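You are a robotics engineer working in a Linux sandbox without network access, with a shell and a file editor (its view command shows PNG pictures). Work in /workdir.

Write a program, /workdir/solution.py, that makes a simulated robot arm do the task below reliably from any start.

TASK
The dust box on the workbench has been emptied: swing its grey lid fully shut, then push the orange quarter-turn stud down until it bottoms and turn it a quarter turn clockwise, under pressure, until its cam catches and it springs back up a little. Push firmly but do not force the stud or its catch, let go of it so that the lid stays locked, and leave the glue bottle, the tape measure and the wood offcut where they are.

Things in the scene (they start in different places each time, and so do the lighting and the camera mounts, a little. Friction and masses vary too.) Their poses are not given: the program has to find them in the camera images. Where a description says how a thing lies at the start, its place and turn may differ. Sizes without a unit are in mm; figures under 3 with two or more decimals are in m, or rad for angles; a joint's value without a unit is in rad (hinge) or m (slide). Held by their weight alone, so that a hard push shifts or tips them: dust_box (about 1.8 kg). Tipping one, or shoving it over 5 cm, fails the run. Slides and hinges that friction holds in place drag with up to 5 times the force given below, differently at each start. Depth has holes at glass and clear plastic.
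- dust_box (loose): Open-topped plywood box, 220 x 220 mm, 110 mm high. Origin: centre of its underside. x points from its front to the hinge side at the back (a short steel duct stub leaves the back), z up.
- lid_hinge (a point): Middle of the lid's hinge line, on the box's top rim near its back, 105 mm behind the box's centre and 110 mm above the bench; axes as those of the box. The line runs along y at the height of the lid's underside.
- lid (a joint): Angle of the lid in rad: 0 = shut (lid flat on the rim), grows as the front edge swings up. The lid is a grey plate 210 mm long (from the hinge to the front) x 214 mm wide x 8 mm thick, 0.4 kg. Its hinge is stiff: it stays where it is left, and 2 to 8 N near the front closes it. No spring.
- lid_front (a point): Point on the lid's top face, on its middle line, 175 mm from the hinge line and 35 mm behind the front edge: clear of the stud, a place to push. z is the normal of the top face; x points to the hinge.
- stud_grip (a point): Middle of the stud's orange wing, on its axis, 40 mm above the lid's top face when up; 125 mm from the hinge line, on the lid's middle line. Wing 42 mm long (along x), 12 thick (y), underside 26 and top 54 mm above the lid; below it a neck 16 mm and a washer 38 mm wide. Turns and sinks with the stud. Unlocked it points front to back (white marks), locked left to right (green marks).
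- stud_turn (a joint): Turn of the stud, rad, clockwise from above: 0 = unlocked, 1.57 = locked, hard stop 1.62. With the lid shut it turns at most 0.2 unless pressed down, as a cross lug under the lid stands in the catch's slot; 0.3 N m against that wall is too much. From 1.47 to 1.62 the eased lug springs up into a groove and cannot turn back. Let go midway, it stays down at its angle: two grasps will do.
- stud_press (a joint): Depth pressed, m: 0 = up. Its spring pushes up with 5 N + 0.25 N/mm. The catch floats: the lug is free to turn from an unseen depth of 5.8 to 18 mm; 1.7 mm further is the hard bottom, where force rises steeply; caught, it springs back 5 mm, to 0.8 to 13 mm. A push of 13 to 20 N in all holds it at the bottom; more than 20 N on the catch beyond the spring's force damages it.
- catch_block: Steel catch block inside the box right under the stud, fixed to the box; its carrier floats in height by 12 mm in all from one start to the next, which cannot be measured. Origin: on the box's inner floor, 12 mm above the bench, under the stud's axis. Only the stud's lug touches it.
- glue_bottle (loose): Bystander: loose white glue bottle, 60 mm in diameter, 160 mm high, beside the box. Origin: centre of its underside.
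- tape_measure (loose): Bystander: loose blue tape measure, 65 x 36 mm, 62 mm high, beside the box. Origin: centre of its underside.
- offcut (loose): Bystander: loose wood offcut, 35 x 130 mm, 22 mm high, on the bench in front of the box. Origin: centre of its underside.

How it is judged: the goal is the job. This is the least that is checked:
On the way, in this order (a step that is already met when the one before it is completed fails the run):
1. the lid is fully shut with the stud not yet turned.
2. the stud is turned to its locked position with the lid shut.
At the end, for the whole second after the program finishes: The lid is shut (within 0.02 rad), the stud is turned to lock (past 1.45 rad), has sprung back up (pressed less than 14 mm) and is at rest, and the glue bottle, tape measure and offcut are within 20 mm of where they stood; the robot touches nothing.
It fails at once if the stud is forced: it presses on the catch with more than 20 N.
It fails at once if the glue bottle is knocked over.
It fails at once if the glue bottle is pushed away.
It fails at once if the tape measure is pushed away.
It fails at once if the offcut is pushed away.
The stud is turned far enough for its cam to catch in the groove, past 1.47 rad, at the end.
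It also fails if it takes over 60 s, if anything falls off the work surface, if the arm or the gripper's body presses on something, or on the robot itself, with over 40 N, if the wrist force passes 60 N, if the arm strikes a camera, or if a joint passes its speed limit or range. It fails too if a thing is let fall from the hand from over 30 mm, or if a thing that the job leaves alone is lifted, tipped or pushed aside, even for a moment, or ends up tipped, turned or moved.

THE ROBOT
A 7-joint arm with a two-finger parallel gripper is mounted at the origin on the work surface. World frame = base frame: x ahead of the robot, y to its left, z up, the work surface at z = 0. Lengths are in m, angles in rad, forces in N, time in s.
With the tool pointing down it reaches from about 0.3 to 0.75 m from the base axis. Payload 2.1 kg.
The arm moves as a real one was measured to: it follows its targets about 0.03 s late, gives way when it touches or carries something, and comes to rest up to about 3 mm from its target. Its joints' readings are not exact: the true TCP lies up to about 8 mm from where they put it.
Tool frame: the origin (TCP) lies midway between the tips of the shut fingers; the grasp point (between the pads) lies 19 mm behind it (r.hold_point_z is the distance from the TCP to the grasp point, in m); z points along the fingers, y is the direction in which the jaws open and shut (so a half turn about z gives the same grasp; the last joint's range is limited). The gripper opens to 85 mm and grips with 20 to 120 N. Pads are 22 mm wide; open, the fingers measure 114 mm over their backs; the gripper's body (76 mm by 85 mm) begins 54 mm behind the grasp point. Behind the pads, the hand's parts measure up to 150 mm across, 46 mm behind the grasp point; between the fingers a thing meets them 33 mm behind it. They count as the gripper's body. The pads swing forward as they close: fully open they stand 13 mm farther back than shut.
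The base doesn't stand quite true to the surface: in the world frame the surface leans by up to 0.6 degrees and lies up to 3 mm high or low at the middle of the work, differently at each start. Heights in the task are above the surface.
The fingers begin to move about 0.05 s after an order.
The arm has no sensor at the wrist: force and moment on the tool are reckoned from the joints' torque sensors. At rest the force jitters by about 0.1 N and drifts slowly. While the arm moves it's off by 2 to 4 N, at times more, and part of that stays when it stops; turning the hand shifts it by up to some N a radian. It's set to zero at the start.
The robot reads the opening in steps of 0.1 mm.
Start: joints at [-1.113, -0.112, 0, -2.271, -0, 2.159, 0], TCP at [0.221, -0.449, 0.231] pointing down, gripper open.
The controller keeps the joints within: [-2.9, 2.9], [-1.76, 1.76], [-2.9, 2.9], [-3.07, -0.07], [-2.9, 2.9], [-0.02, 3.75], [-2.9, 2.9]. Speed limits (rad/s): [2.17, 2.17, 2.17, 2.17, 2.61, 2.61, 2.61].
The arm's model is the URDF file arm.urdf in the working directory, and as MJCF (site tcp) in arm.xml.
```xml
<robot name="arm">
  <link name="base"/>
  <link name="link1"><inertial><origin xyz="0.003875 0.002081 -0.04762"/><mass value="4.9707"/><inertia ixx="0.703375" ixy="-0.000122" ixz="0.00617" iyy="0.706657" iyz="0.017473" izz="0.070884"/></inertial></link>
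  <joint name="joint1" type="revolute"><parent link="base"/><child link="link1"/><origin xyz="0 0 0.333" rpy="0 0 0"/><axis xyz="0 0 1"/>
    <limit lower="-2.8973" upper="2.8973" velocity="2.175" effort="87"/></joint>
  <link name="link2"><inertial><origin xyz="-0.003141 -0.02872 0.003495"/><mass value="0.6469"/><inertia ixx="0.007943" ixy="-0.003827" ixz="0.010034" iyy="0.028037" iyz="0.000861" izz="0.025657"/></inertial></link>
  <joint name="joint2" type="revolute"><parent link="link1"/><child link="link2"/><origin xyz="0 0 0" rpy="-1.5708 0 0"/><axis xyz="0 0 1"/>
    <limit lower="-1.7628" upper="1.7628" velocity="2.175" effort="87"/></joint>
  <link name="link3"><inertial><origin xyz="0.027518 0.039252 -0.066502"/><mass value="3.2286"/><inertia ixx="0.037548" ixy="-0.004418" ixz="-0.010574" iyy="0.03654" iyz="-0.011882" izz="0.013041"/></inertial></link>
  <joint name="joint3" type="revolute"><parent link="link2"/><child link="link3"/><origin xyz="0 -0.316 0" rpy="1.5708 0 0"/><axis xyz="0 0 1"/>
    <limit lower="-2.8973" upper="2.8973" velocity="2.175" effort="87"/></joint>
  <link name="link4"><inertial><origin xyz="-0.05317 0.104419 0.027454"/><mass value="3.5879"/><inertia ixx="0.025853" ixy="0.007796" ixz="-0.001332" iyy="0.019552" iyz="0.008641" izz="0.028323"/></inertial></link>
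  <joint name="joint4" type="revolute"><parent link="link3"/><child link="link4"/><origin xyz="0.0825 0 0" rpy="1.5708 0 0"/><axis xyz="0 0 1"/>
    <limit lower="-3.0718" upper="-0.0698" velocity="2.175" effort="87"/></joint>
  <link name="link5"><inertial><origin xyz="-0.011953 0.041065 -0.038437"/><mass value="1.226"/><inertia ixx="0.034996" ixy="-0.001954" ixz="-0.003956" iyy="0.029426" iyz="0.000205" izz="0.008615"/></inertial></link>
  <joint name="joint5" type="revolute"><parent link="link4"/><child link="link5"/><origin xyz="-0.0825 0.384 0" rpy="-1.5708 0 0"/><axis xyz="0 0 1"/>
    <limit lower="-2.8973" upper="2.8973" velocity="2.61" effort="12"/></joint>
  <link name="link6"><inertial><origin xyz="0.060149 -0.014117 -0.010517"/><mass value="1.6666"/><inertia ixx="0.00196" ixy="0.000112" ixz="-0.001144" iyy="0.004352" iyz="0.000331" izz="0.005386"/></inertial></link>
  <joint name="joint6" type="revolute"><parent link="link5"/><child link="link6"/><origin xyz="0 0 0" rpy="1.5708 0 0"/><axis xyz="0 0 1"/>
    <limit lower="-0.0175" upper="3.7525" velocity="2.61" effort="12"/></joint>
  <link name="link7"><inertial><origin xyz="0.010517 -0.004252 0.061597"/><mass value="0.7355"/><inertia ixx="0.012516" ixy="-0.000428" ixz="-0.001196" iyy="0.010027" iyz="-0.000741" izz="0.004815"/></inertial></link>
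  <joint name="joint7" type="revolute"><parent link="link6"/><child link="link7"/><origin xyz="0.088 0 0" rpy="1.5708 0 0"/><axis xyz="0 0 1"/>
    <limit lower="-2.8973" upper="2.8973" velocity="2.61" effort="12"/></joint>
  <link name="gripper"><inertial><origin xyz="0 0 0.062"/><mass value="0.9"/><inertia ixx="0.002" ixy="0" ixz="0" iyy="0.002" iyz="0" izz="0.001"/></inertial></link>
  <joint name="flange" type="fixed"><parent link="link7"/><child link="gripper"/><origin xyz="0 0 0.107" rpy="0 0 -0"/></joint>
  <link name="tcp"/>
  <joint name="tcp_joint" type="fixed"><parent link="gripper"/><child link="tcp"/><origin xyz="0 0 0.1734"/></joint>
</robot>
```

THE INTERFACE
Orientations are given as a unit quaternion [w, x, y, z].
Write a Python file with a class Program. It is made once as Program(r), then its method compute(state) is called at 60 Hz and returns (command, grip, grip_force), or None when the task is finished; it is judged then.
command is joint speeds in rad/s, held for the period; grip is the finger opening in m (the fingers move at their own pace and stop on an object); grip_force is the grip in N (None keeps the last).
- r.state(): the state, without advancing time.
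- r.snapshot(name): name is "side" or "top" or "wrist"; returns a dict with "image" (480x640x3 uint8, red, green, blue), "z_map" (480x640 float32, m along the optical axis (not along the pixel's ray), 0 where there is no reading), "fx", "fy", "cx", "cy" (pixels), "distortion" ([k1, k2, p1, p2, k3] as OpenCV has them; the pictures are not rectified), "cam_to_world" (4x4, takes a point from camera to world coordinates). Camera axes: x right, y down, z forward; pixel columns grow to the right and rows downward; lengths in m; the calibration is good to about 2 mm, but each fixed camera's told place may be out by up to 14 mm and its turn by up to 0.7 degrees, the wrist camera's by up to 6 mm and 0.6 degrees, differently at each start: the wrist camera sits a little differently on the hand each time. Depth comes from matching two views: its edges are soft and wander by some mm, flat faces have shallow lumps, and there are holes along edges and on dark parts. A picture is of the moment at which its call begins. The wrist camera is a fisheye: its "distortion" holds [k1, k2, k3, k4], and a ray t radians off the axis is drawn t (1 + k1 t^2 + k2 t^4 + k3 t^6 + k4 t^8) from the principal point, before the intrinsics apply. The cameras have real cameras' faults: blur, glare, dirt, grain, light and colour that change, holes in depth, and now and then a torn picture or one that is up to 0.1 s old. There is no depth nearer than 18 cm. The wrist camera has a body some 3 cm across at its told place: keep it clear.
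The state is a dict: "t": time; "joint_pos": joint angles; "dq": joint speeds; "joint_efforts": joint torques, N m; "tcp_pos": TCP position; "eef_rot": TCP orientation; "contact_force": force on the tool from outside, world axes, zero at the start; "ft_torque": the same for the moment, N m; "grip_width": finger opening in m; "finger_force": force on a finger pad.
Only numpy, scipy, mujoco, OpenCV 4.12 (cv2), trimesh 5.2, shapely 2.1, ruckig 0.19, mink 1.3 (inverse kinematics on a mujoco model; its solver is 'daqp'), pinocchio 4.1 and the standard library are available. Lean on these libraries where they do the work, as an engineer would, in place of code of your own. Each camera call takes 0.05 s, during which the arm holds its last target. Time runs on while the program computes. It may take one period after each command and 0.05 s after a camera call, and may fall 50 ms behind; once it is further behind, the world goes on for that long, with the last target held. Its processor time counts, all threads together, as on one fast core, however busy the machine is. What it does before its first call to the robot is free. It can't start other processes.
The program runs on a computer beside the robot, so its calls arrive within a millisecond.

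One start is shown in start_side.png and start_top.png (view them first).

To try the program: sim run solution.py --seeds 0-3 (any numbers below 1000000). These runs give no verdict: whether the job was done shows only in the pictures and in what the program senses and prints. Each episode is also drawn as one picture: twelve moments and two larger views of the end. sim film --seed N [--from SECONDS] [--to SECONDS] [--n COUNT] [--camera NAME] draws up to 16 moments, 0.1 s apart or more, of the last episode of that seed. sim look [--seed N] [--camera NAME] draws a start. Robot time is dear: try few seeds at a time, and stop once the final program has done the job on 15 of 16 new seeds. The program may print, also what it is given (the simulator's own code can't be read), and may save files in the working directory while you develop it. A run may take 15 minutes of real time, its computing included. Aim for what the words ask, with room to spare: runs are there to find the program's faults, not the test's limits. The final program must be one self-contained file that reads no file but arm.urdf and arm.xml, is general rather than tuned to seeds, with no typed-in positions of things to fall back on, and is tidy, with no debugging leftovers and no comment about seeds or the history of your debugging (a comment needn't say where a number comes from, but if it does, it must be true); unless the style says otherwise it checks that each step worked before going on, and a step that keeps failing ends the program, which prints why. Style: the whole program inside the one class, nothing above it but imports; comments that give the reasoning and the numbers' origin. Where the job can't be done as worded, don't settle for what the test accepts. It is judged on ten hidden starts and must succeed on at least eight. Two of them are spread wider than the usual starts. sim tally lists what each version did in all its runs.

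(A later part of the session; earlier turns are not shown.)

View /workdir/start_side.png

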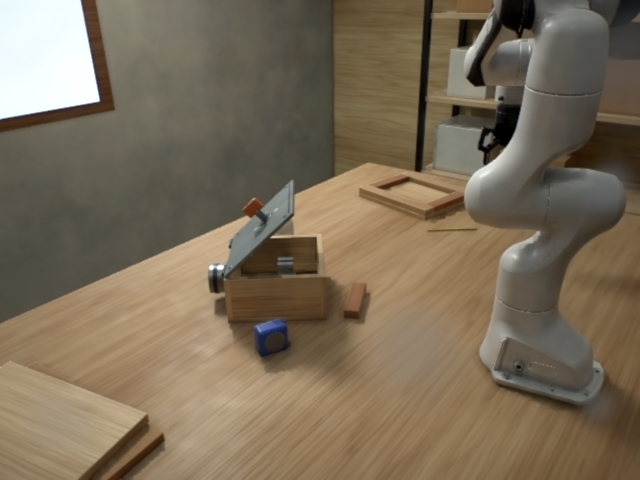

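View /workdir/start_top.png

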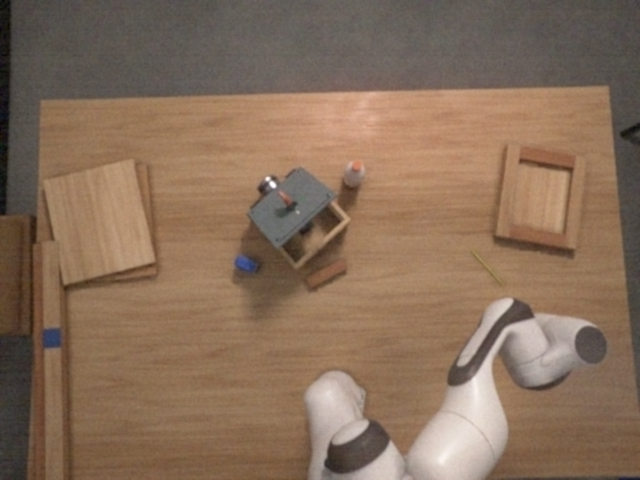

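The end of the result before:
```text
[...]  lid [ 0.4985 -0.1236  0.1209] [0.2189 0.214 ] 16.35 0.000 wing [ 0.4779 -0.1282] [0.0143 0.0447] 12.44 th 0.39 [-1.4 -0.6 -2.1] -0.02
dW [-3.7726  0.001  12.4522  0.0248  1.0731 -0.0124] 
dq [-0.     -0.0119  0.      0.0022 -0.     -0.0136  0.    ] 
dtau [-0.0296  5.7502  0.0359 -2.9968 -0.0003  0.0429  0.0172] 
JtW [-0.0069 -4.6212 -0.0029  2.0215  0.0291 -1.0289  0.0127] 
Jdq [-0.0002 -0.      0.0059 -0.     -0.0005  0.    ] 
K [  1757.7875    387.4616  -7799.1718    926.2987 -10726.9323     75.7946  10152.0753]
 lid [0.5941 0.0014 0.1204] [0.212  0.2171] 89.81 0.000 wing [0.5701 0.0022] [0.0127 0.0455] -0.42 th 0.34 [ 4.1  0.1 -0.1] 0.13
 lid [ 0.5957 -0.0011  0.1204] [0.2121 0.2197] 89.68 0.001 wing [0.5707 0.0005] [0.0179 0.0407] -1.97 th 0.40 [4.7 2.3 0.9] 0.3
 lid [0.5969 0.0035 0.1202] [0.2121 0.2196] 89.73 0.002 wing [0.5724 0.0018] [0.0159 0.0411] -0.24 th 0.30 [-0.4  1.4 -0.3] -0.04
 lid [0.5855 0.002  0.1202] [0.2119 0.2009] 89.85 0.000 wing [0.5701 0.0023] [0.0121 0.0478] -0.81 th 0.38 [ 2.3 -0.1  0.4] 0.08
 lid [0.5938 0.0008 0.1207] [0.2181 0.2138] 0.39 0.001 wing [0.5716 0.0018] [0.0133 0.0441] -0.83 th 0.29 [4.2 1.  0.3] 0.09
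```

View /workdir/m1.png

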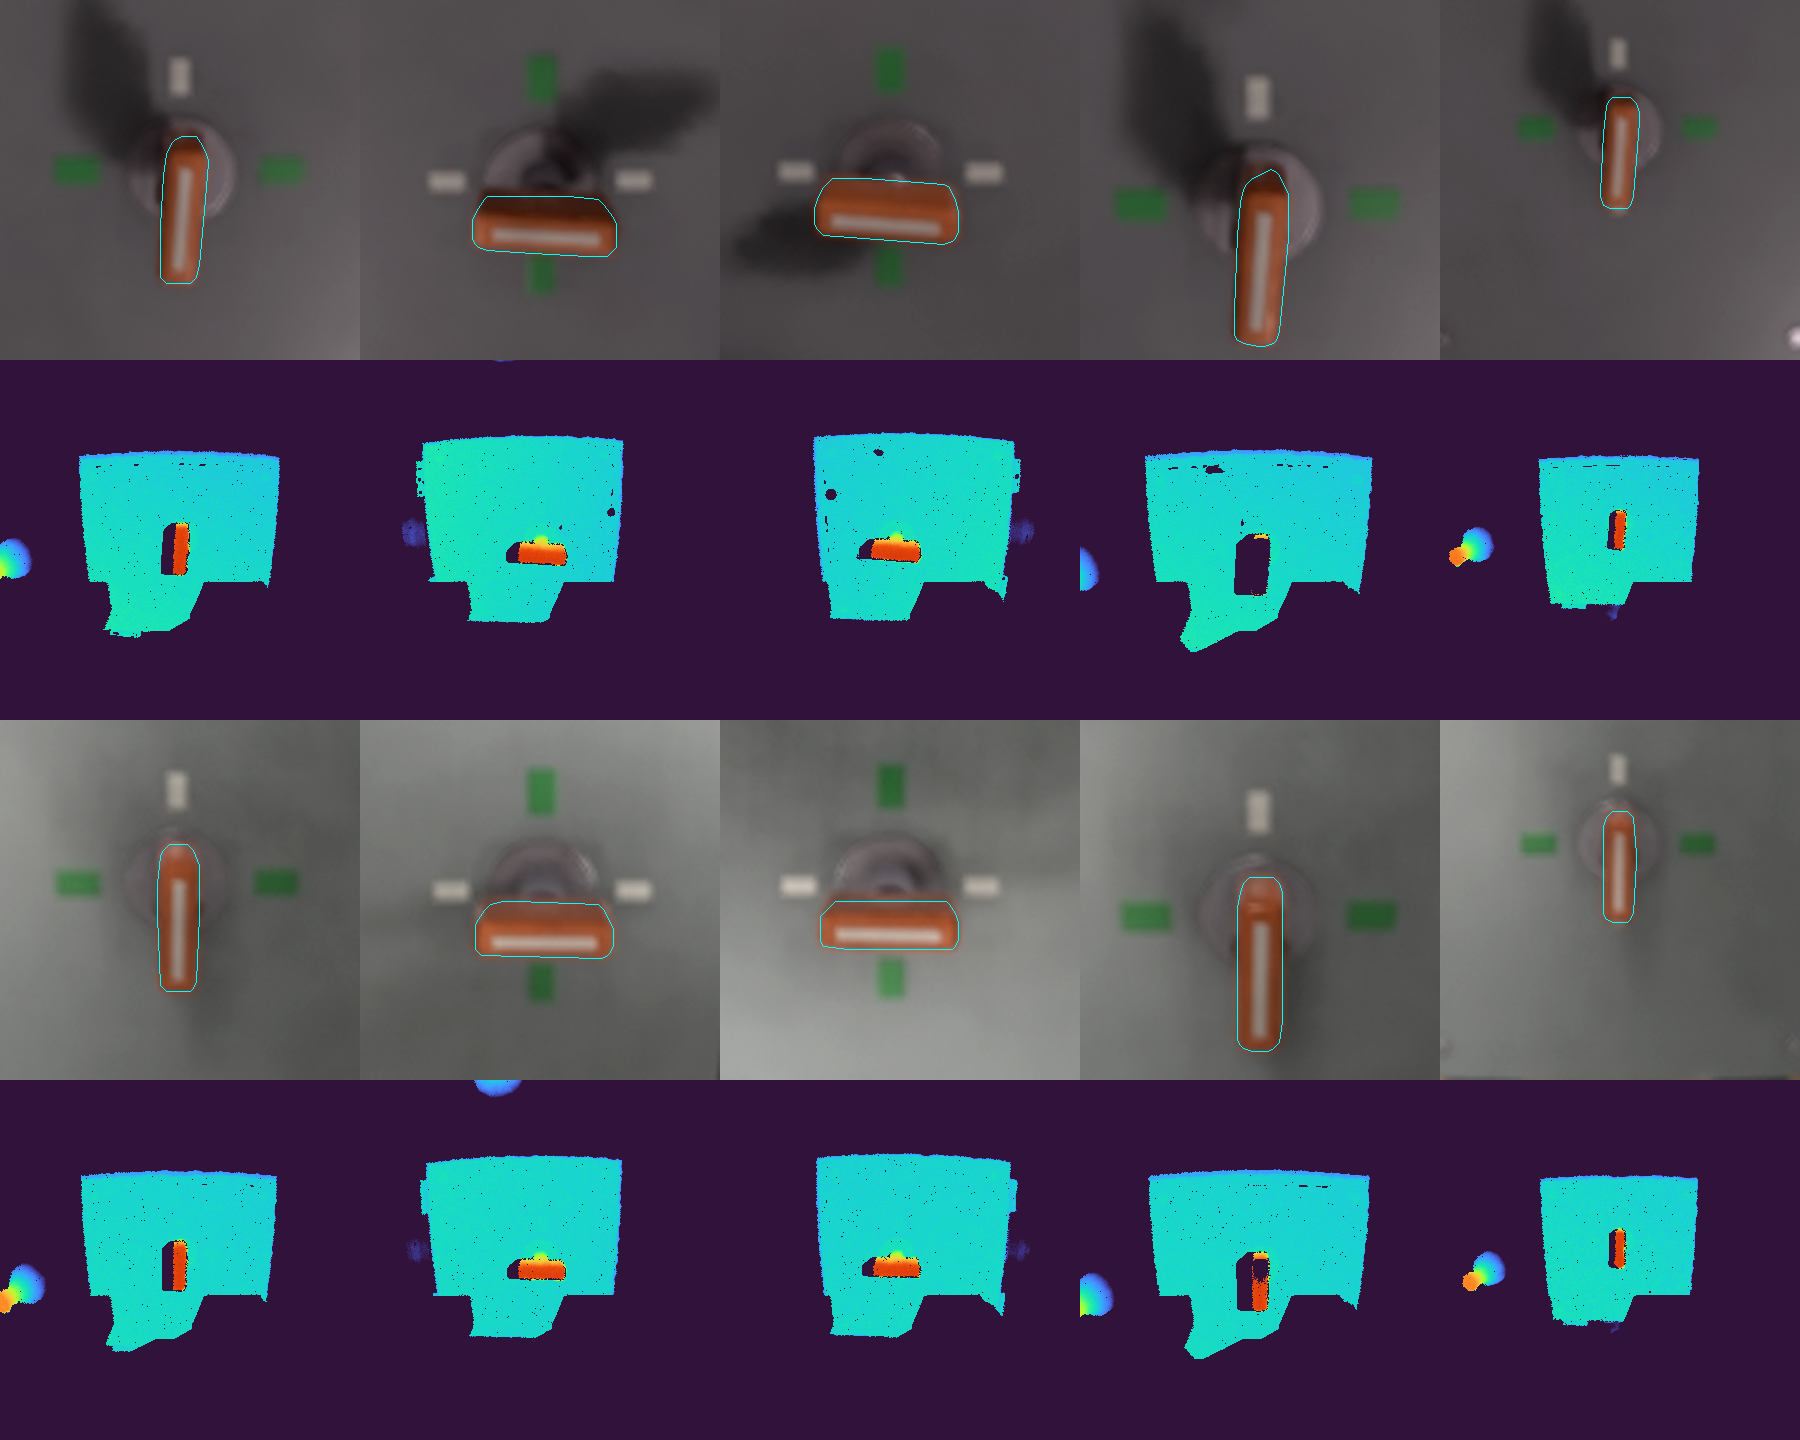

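```bash
cd /workdir; cat > solution.py <<'E'
from collections import deque
from types import SimpleNamespace

import cv2
import mink
import mujoco
import numpy as np
import ruckig
from scipy.spatial.transform import Rotation


class Program:
    """Shuts the dust box's lid and locks its quarter-turn stud."""

    DT = 1 / 60
    UP = np.array([0.0, 0.0, 1.0])

    BOX_HEIGHT = 0.110
    LID_LENGTH, LID_WIDTH, LID_THICK = 0.210, 0.214, 0.008
    STUD_RADIUS = 0.125
    WING_LENGTH, WING_THICK, WING_TOP = 0.042, 0.012, 0.054
    PAD_WIDTH = 0.022
    OPEN = 0.085

    TRAVEL_Z = 0.36
    HOVER = 0.115
    GRASP = 0.028
    PRESS = 16.5
    LOCK = 1.56

    class Failure(Exception):
        """A step did not work; the message says why."""

    def __init__(self, r):
        self.r = r
        cv2.setNumThreads(1)
        model = mujoco.MjModel.from_xml_path("arm.xml")
        self.config = mink.Configuration(model)
        self.tool_task = mink.FrameTask("tcp", "site", position_cost=1.0, orientation_cost=0.5)
        self.elbow_task = mink.PostureTask(model, cost=[0, 0, 0.02, 0, 0, 0, 0])
        self.elbow_task.set_target(np.zeros(7))
        speeds = {f"joint{i}": 1.6 if i <= 4 else 2.0 for i in range(1, 8)}
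        self.limits = [mink.ConfigurationLimit(model, min_distance_from_limits=0.03),
                       mink.VelocityLimit(model, speeds)]
        self.rng = np.random.default_rng(0)
        self.ray_cache = {}
        self.history = deque(maxlen=60)
        self.state = self.pose = None
        self.grip, self.grip_force = self.OPEN, 50.0
        self.steps = self.job()

    def compute(self, state):
        self.state = state
        self.history.append(state)
        try:
            return next(self.steps), self.grip, self.grip_force
        except StopIteration:
            return None

    # ---------------------------------------------------------------- the job

    def job(self):
        self.config.update(np.array(self.state["joint_pos"]))
        tool = self.config.get_transform_frame_to_world("tcp", "site")
        self.pose = np.r_[tool.translation(), tool.rotation().compute_yaw_radians()]
        try:
            lid = self.look("top", self.find_lid)
            yield from self.move([*self.pose[:2], self.TRAVEL_Z, self.pose[3]])
            lid = yield from self.inspect_lid(lid)
            lid_z = yield from self.push_lid(lid)
            stud = yield from self.survey(lid.stud, lid.yaw, lid_z)
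            yield from self.lock(stud, lid_z)
            stud = yield from self.survey(stud.xy, stud.yaw, lid_z)
        except self.Failure as failure:
            print("Stopped:", failure)

    def inspect_lid(self, lid):
        xy = lid.hinge[:2] + self.heading(lid.yaw)[:2] * (0.04 - self.LID_LENGTH / 2 * np.cos(lid.angle))
        xy *= min(1.0, 0.68 / np.linalg.norm(xy))
        yield from self.move([*xy, self.TRAVEL_Z, self.hand_yaw(xy, lid.yaw)])
        yield from self.wait(0.4)
        return self.look("wrist", lambda view: self.find_lid(view, lid.yaw))

    def push_lid(self, lid):
        back, yaw = self.heading(lid.yaw), self.pose[3]

        def tip(angle):
            radius = 0.188 + 0.008 * angle
            along = np.sin(angle) * self.UP - np.cos(angle) * back
            normal = np.cos(angle) * self.UP + np.sin(angle) * back
            return np.r_[lid.hinge + radius * along + self.LID_THICK * normal + self.PAD_WIDTH / 2 * back, yaw]

        self.grip = 0.0
        first = lid.angle + 0.12
        yield from self.move([*tip(first)[:2], self.pose[2], yaw])
        yield from self.move(tip(first), 0.15)
        yield from self.wait(0.3)
        zero = self.wrench(10)
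        for (angle,) in self.profile([first], [0.08], [0.3], [1.0]):
            yield self.servo(tip(angle))
            if np.linalg.norm((self.wrench() - zero)[:3]) > 45:
                raise self.Failure("the lid is blocked")
        drag = (self.wrench(30) - zero)[2]
        while True:
            yield self.servo(self.pose - [0, 0, 0.012 * self.DT, 0])
            force = (self.wrench() - zero)[2]
            if force > 45 or (force > drag + 8 and self.sunk(15) < 0.0005):
                break
            if self.state["tcp_pos"][2] < tip(0)[2] - 0.02:
                raise self.Failure("the fingers missed the lid")
        yield from self.wait(0.15)
        lid_z = self.state["tcp_pos"][2]
        print(f"lid seated: drag {drag:.1f} N, pushed {force:.1f} N, {1e3 * (lid_z - tip(0)[2]):+.1f} mm from where it was expected")
        yield from self.move([*self.pose[:2], lid_z + self.HOVER, yaw], 0.2)
        return lid_z

    def survey(self, xy, yaw, lid_z):
        self.grip = self.OPEN
        azimuth = np.arctan2(xy[1], xy[0])
        first = azimuth - np.clip(azimuth - self.hand_yaw(xy, yaw) - np.pi / 2, -2.75, 2.75 - np.pi)
        views = []
        for hand in sorted([first, first - np.pi], key=lambda a: abs(a - self.pose[3])):
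            yield from self.move([*xy, lid_z + self.HOVER, hand])
            yield from self.wait(0.35)
            views.append(self.look("wrist", lambda view: self.find_stud(view, yaw)))
        stud = SimpleNamespace(**{k: np.mean([vars(v)[k] for v in views], axis=0) for k in vars(views[0])})
        print("stud", [v.xy.round(4) for v in views], stud)
        return stud

    def lock(self, stud, lid_z):
        square = self.hand_yaw(stud.xy, stud.yaw)
        self.grip = 0.040
        yield from self.move([*stud.xy, lid_z + self.HOVER, square - max(stud.turn, 0)])
        yield from self.move([*stud.xy, lid_z + self.WING_TOP + 0.012, self.pose[3]], 0.15)
        yield from self.settle_over(stud.xy)
        zero = self.wrench(6)
        for pose in self.profile(self.pose, [*self.pose[:2], lid_z + self.GRASP, self.pose[3]], [0.04] * 4, [0.2] * 4):
            yield self.servo(pose)
            if (self.wrench() - zero)[2] > 10:
                raise self.Failure("the fingers met something on the way down to the wing")
        yield from self.settle_over(stud.xy)
        zero = self.wrench(10)
        self.grip = 0.0
        yield from self.wait(0.7)
        if abs(self.state["grip_width"] - self.WING_THICK) > 0.004:
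            raise self.Failure("no wing between the fingers")
        yield from self.press(zero)
        yield from self.turn(square)
        yield from self.ease(zero)
        self.grip = 0.040
        yield from self.wait(0.5)
        yield from self.move([*self.pose[:2], lid_z + self.HOVER, self.pose[3]], 0.15)

    def settle_over(self, xy):
        for _ in range(30):
            error = xy - self.state["tcp_pos"][:2]
            yield self.servo(self.pose + np.r_[4 * self.DT * error, 0, 0])

    def comply(self, force):
        side = force[:2] * max(0.0, 1 - 1.0 / (np.linalg.norm(force[:2]) + 1e-9))
        return np.clip(0.001 * side, -0.004, 0.004) * self.DT

    def press(self, zero):
        top = self.state["tcp_pos"][2]
        while (force := self.wrench() - zero)[2] < self.PRESS:
            yield self.servo(self.pose + np.r_[self.comply(force), -0.007 * self.DT, 0])
            if top - self.state["tcp_pos"][2] > 0.025:
                raise self.Failure("no bottom")
        sunk = self.sunk(12)
        yield from self.wait(0.3)
        print("pressed", top - self.state["tcp_pos"][2], sunk, self.wrench(10) - zero)

    def turn(self, square):
        zero = self.wrench(10)
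        for goal, speed in ((0.3, 0.2), (1.45, 0.6), (self.LOCK, 0.15)):
            for (yaw,) in self.profile([self.pose[3]], [square - goal], [speed], [2.0]):
                yield self.servo([*self.pose[:3], yaw])
                if abs((self.wrench() - zero)[5]) > 0.6:
                    print("torque")
                    return
        yield from self.wait(0.3)

    def ease(self, zero):
        bottom = self.state["tcp_pos"][2]
        while (force := self.wrench() - zero)[2] > 0 and self.pose[2] < bottom + 0.010:
            yield self.servo(self.pose + np.r_[0, 0, 0.010 * self.DT, 0])
        yield from self.wait(0.2)
        print("rose", self.state["tcp_pos"][2] - bottom)

    # ---------------------------------------------------------------- motion

    @staticmethod
    def heading(yaw):
        return np.array([np.cos(yaw), np.sin(yaw), 0.0])

    @staticmethod
    def hand_yaw(xy, yaw):
        azimuth = np.arctan2(xy[1], xy[0])
        return azimuth - ((azimuth - yaw + 1.95) % np.pi - 1.95)

    def servo(self, pose):
        self.pose = np.array(pose, float)
        down = mink.SO3.from_z_radians(self.pose[3]) @ mink.SO3.from_x_radians(np.pi)
        self.tool_task.set_target(mink.SE3.from_rotation_and_translation(down, self.pose[:3]))
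        speeds = mink.solve_ik(self.config, [self.tool_task, self.elbow_task], self.DT, "daqp",
                               damping=1e-5, limits=self.limits)
        self.config.integrate_inplace(speeds, self.DT)
        return speeds

    def profile(self, start, goal, speed, accel):
        n = len(start)
        request, path = ruckig.InputParameter(n), ruckig.Trajectory(n)
        request.current_position, request.target_position = list(start), list(goal)
        request.max_velocity, request.max_acceleration = speed, accel
        request.max_jerk = [6 * a for a in accel]
        request.synchronization = ruckig.Synchronization.Phase
        ruckig.Ruckig(n).calculate(request, path)
        for t in np.arange(self.DT, path.duration + self.DT, self.DT):
            yield np.array(path.at_time(min(t, path.duration))[0])

    def move(self, goal, speed=0.35):
        for pose in self.profile(self.pose, goal, [speed] * 3 + [1.7], [0.8] * 3 + [4.0]):
            yield self.servo(pose)

    def wait(self, seconds):
        for _ in range(round(seconds / self.DT)):
            yield self.servo(self.pose)

    def wrench(self, periods=3):
        return np.mean([np.r_[s["contact_force"], s["ft_torque"]] for s in list(self.history)[-periods:]], axis=0)

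    def sunk(self, periods):
        return self.history[-1 - periods]["tcp_pos"][2] - self.state["tcp_pos"][2]

    # ---------------------------------------------------------------- vision

    def look(self, camera, find):
        found, reason = [], None
        for _ in range(8):
            try:
                found.append(vars(find(self.view(camera))))
            except self.Failure as failure:
                reason = failure
                print("  miss", reason)
            if len(found) == 3:
                return SimpleNamespace(**{k: np.median([f[k] for f in found], axis=0) for k in found[0]})
        raise self.Failure(f"{camera} camera: {reason}")

    def view(self, camera):
        shot = self.r.snapshot(camera)
        depth = np.where(shot["z_map"] > 0, shot["z_map"], np.nan).astype(np.float32)
        if camera not in self.ray_cache:
            rows, cols = depth.shape
            matrix = np.array([[shot["fx"], 0, shot["cx"]], [0, shot["fy"], shot["cy"]], [0, 0, 1]])
            pixels = np.dstack(np.meshgrid(np.arange(cols), np.arange(rows))).astype(np.float32)
            undistort = cv2.fisheye.undistortPoints if camera == "wrist" else cv2.undistortPoints
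            xy = undistort(pixels.reshape(-1, 1, 2), matrix, np.asarray(shot["distortion"], float))
            self.ray_cache[camera] = np.dstack([xy.reshape(rows, cols, 2), np.ones_like(depth)])
        to_world = np.asarray(shot["cam_to_world"], np.float32)
        rays = cv2.transform(self.ray_cache[camera], to_world[:3, :3])
        eye = to_world[:3, 3]
        return SimpleNamespace(eye=eye, rays=rays, points=eye + rays * depth[..., None], image=shot["image"],
                               tolerance=0.004 if camera == "wrist" else 0.006)

    def fit_plane(self, points, tolerance):
        if len(points) < 300:
            raise self.Failure("too few depth readings")
        points = points[self.rng.integers(len(points), size=2500)].astype(float)
        a, b, c = points[:360].reshape(3, -1, 3)
        normals = np.cross(b - a, c - a)
        size = np.linalg.norm(normals, axis=1)
        near = np.abs(points @ normals.T - np.sum(a * normals, axis=1)) < tolerance * size
        near = near[:, near.sum(axis=0).argmax()]
        for _ in range(3):
            centre = points[near].mean(axis=0)
            normal = np.linalg.eigh(np.cov(points[near].T))[1][:, 0]
            near = np.abs((points - centre) @ normal) < tolerance
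        return centre.astype(np.float32), (normal * np.sign(normal[2])).astype(np.float32)

    @staticmethod
    def blobs(mask, smallest):
        _, labels, stats, _ = cv2.connectedComponentsWithStats(mask.astype(np.uint8))
        areas = stats[1:, cv2.CC_STAT_AREA]
        return (labels == k + 1 for k in np.argsort(-areas) if areas[k] >= smallest)

    @staticmethod
    def on_plane(view, mask, centre, normal):
        rays = view.rays[mask]
        return view.eye + rays * (((centre - view.eye) @ normal) / (rays @ normal))[:, None]

    def find_lid(self, view, yaw_hint=None):
        x, y, z = np.moveaxis(view.points, -1, 0)
        reach = np.hypot(x, y)
        area = (x > 0.1) & (reach > 0.2) & (reach < 0.95)
        bench, up = self.fit_plane(view.points[area & (np.abs(z) < 0.05)], view.tolerance)
        height = view.points @ up - bench @ up
        for blob in self.blobs(area & (height > self.BOX_HEIGHT - 0.01) & (height < 0.35), 500):
            centre, normal = self.fit_plane(view.points[blob], view.tolerance)
            face = (blob & (np.abs(view.points @ normal - centre @ normal) < 1.5 * view.tolerance)).astype(np.uint8)
            face = cv2.morphologyEx(face, cv2.MORPH_CLOSE, np.ones((3, 3)))
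            face = cv2.morphologyEx(face, cv2.MORPH_OPEN, np.ones((5, 5)))
            face = next(self.blobs(face, 500), None)
            if face is None:
                continue
            points = self.on_plane(view, face, centre, normal) - centre
            axes = Rotation.align_vectors(normal, self.UP)[0].as_matrix()
            edge = np.radians(cv2.minAreaRect((points @ axes[:, :2]).astype(np.float32))[2])
            slope = normal - up
            hint = np.arctan2(slope[1], slope[0]) if yaw_hint is None else yaw_hint
            yaw = hint + (edge - hint + np.pi / 4) % (np.pi / 2) - np.pi / 4
            back, left = axes @ self.heading(yaw), axes @ self.heading(yaw + np.pi / 2)
            (front, rear), sides = (np.percentile(points @ axis, [0.2, 99.8]) for axis in (back, left))
            top_at_hinge = centre + back * (front + self.LID_LENGTH) + left * sides.mean()
            hinge = top_at_hinge - self.LID_THICK * normal
            if (abs(np.ptp(sides) - self.LID_WIDTH) < 0.025 and abs(rear - front - self.LID_LENGTH) < 0.05
                    and abs((hinge - bench) @ up - self.BOX_HEIGHT) < 0.015):
                return SimpleNamespace(hinge=hinge, yaw=yaw, angle=np.arcsin(np.clip(-back @ up, -1, 1)),
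                                       stud=(hinge - self.STUD_RADIUS * self.heading(yaw))[:2],
                                       centre=centre, normal=normal)
        raise self.Failure("no plate of the lid's size in sight")

    def find_stud(self, view, yaw_hint):
        lid = self.find_lid(view, yaw_hint)
        height = view.points @ lid.normal - lid.centre @ lid.normal
        raised = (np.linalg.norm(view.points[..., :2] - lid.stud, axis=-1) < 0.04) & (height > 0.025)
        if raised.sum() < 100:
            raise self.Failure("no wing on the lid")
        top = np.median(height[raised & (height > np.percentile(height[raised], 80) - 0.003)])
        face = raised & (np.abs(height - top) < 0.003)
        points = self.on_plane(view, face, lid.centre + top * lid.normal, lid.normal)[:, :2]
        shape = cv2.moments(cv2.convexHull(1e3 * points.astype(np.float32)))
        xy = np.array([shape["m10"], shape["m01"]]) / shape["m00"] / 1e3
        heading = np.arctan2(2 * shape["mu11"], shape["mu20"] - shape["mu02"]) / 2
        length = np.ptp(points @ self.heading(heading)[:2])
        if abs(length - self.WING_LENGTH) > 0.007:
            raise self.Failure("the wing is only partly seen")
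        return SimpleNamespace(xy=xy, yaw=lid.yaw, lid_angle=lid.angle, depth=self.WING_TOP - top,
                               turn=(lid.yaw - heading + np.pi / 4) % np.pi - np.pi / 4, length=length, off=xy - lid.stud)
E
cat > devtail.py <<'E'


import pickle
_P = Program
class Program(_P):
    def __init__(s, r):
        s.log = []; s.shots = []
        class R:
            def snapshot(_, n):
                x = r.snapshot(n); s.shots.append((s.tag(), n, x, s.state)); return x
        super().__init__(R())
    def tag(s):
        g = s.steps; names = []
        while g is not None and hasattr(g, 'gi_code'):
            names.append(g.gi_code.co_name); g = g.gi_yieldfrom
        return '.'.join(names[-2:]) if len(names) > 2 else names[-1]
    def compute(s, st):
        o = super().compute(st)
        s.log.append(dict(st, tag=s.tag(), pose=s.pose.copy(), qc=s.config.q.copy()))
        if o is None:
            fn = 'data/r_%d.pkl' % int(abs(s.shots[0][2]['cam_to_world'][0, 3] * 1e9) % 1e6)
            pickle.dump((s.log, s.shots), open(fn, 'wb')); print(fn)
        return o
np.set_printoptions(precision=4, suppress=True, linewidth=200, legacy='1.25')
E
cat > off.py <<'E'
import pickle,numpy as np,time
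from solution import Program
np.set_printoptions(precision=4,suppress=True,linewidth=200,legacy='1.25')
class R:
    def snapshot(s,n): return s.s
r=R();p=Program(r)
if __name__=='__main__':
  for i in range(1,9):
    r.s=pickle.load(open(f'data/s{i}.pkl','rb'))['top'][0];t=time.time();print(p.find_lid(p.view('top')),time.time()-t)
  for f in ('742661','777206'):
    log,shots=pickle.load(open(f'data/e_{f}.pkl','rb'))
    r.s=shots[1][2];l=p.find_lid(p.view('wrist'));print(l)
    for tag,n,s,st in shots[2:]:
        r.s=s;t=time.time()
        try:print(p.find_stud(p.view(n),l.yaw),time.time()-t)
        except p.Failure as e:print(e)
E
python off.py
```

```text
namespace(hinge=array([0.6097, 0.3634, 0.1048]), yaw=0.9672589094942889, angle=0.5261634897207077, stud=array([0.5388, 0.2604]), centre=array([0.5608, 0.2876, 0.1661], dtype=float32), normal=array([0.2985, 0.4023, 0.8655], dtype=float32)) 0.11945033073425293
namespace(hinge=array([ 0.5394, -0.237 ,  0.1129]), yaw=-0.8340525851955691, angle=0.6616674185970464, stud=array([ 0.4554, -0.1445]), centre=array([ 0.4828, -0.1758,  0.1883], dtype=float32), normal=array([ 0.4121, -0.4586,  0.7874], dtype=float32)) 0.04299426078796387
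namespace(hinge=array([ 0.5938, -0.0997,  0.1157]), yaw=0.2663600511659101, angle=0.6503713993054014, stud=array([ 0.4732, -0.1326]), centre=array([ 0.5118, -0.1217,  0.1896], dtype=float32), normal=array([0.5774, 0.1679, 0.799 ], dtype=float32)) 0.03857827186584473
namespace(hinge=array([0.6803, 0.0034, 0.0987]), yaw=-0.016527045092813886, angle=0.7803896977560472, stud=array([0.5553, 0.0054]), centre=array([0.6081, 0.0063, 0.1831], dtype=float32), normal=array([ 0.7108, -0.0104,  0.7033], dtype=float32)) 0.03820657730102539
namespace(hinge=array([0.5732, 0.0717, 0.1081]), yaw=-0.20294059823119914, angle=0.5664714667310312, stud=array([0.4508, 0.0969]), centre=array([0.483 , 0.0899, 0.1765], dtype=float32), normal=array([ 0.5266, -0.1154,  0.8422], dtype=float32)) 0.038237810134887695
namespace(hinge=array([ 0.6006, -0.0402,  0.1105]), yaw=0.07520080322165235, angle=0.4476550788925636, stud=array([ 0.476 , -0.0496]), centre=array([ 0.5036, -0.0488,  0.1669], dtype=float32), normal=array([0.4371, 0.0401, 0.8985], dtype=float32)) 0.029684782028198242
namespace(hinge=array([ 0.6695, -0.0778,  0.1154]), yaw=-0.7915197720581317, angle=0.7088569738599776, stud=array([0.5817, 0.0112]), centre=array([ 0.6128, -0.022 ,  0.1936], dtype=float32), normal=array([ 0.449 , -0.4671,  0.7617], dtype=float32)) 0.03756856918334961
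namespace(hinge=array([0.6251, 0.0519, 0.1181]), yaw=-0.21913354976526245, angle=0.6086161610120239, stud=array([0.5031, 0.079 ]), centre=array([0.5405, 0.0702, 0.1887], dtype=float32), normal=array([ 0.562 , -0.1207,  0.8183], dtype=float32)) 0.03123784065246582
namespace(hinge=array([ 0.5956, -0.0967,  0.116 ]), yaw=0.27638810102681943, angle=0.6407633352852057, stud=array([ 0.4754, -0.1308]), centre=array([ 0.4981, -0.1245,  0.1981], dtype=float32), normal=array([0.5547, 0.1704, 0.8144], dtype=float32))
namespace(xy=array([ 0.4735, -0.1292]), yaw=0.2839624807068979, lid_angle=-0.00040229330422098344, depth=6.64182e-05, turn=0.052878576108335684, length=0.04038239375080793, off=array([-0.0023,  0.0003])) 0.06268167495727539
namespace(xy=array([ 0.4747, -0.1307]), yaw=0.2797576156617718, lid_angle=0.0008541654979315017, depth=0.00012110546, turn=0.0854037346575538, length=0.040879597350091335, off=array([-0.0015, -0.0001])) 0.049350738525390625
namespace(xy=array([ 0.4754, -0.1279]), yaw=0.28573870928543976, lid_angle=0.0002568518183875651, depth=3.0882657e-06, turn=0.0855556490906455, length=0.04089964682039482, off=array([-0.0008, -0.    ])) 0.0505523681640625
no wing on the lid
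namespace(xy=array([ 0.4742, -0.1298]), yaw=0.28514585633727463, lid_angle=-0.00012331095962078977, depth=4.1909516e-06, turn=0.0692909073239576, length=0.039457031841606705, off=array([-0.0022,  0.0003])) 0.047594547271728516
namespace(hinge=array([ 0.6944, -0.0011,  0.1159]), yaw=-0.010116017400665811, angle=0.7654582670844684, stud=array([0.5694, 0.0002]), centre=array([0.6019, 0.001 , 0.2143], dtype=float32), normal=array([0.6868, 0.0025, 0.7269], dtype=float32))
namespace(xy=array([0.569, 0.002]), yaw=-0.003333878210615815, lid_angle=0.00013195651994418788, depth=0.00024688616, turn=0.028112992732373887, length=0.03951443630255447, off=array([-0.0022,  0.0007])) 0.057663917541503906
namespace(xy=array([ 0.5709, -0.0008]), yaw=-0.00572313318258022, lid_angle=0.0008909493580881591, depth=0.00042783841, turn=0.019347966990259535, length=0.03955059585658993, off=array([-0.0012,  0.0006])) 0.049411773681640625
namespace(xy=array([0.5719, 0.0035]), yaw=0.002474740362361505, lid_angle=1.9423035464238927e-05, depth=0.00018620864, turn=0.017987904351944195, length=0.03935588610547336, off=array([-0.0011, -0.0004])) 0.04994487762451172
the wing is only partly seen
namespace(xy=array([0.5703, 0.0016]), yaw=0.006622233531496491, lid_angle=0.0001654059782989519, depth=0.00029840693, turn=0.04156990765973401, length=0.039066657734234345, off=array([-0.0009,  0.0008])) 0.04681706428527832
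```

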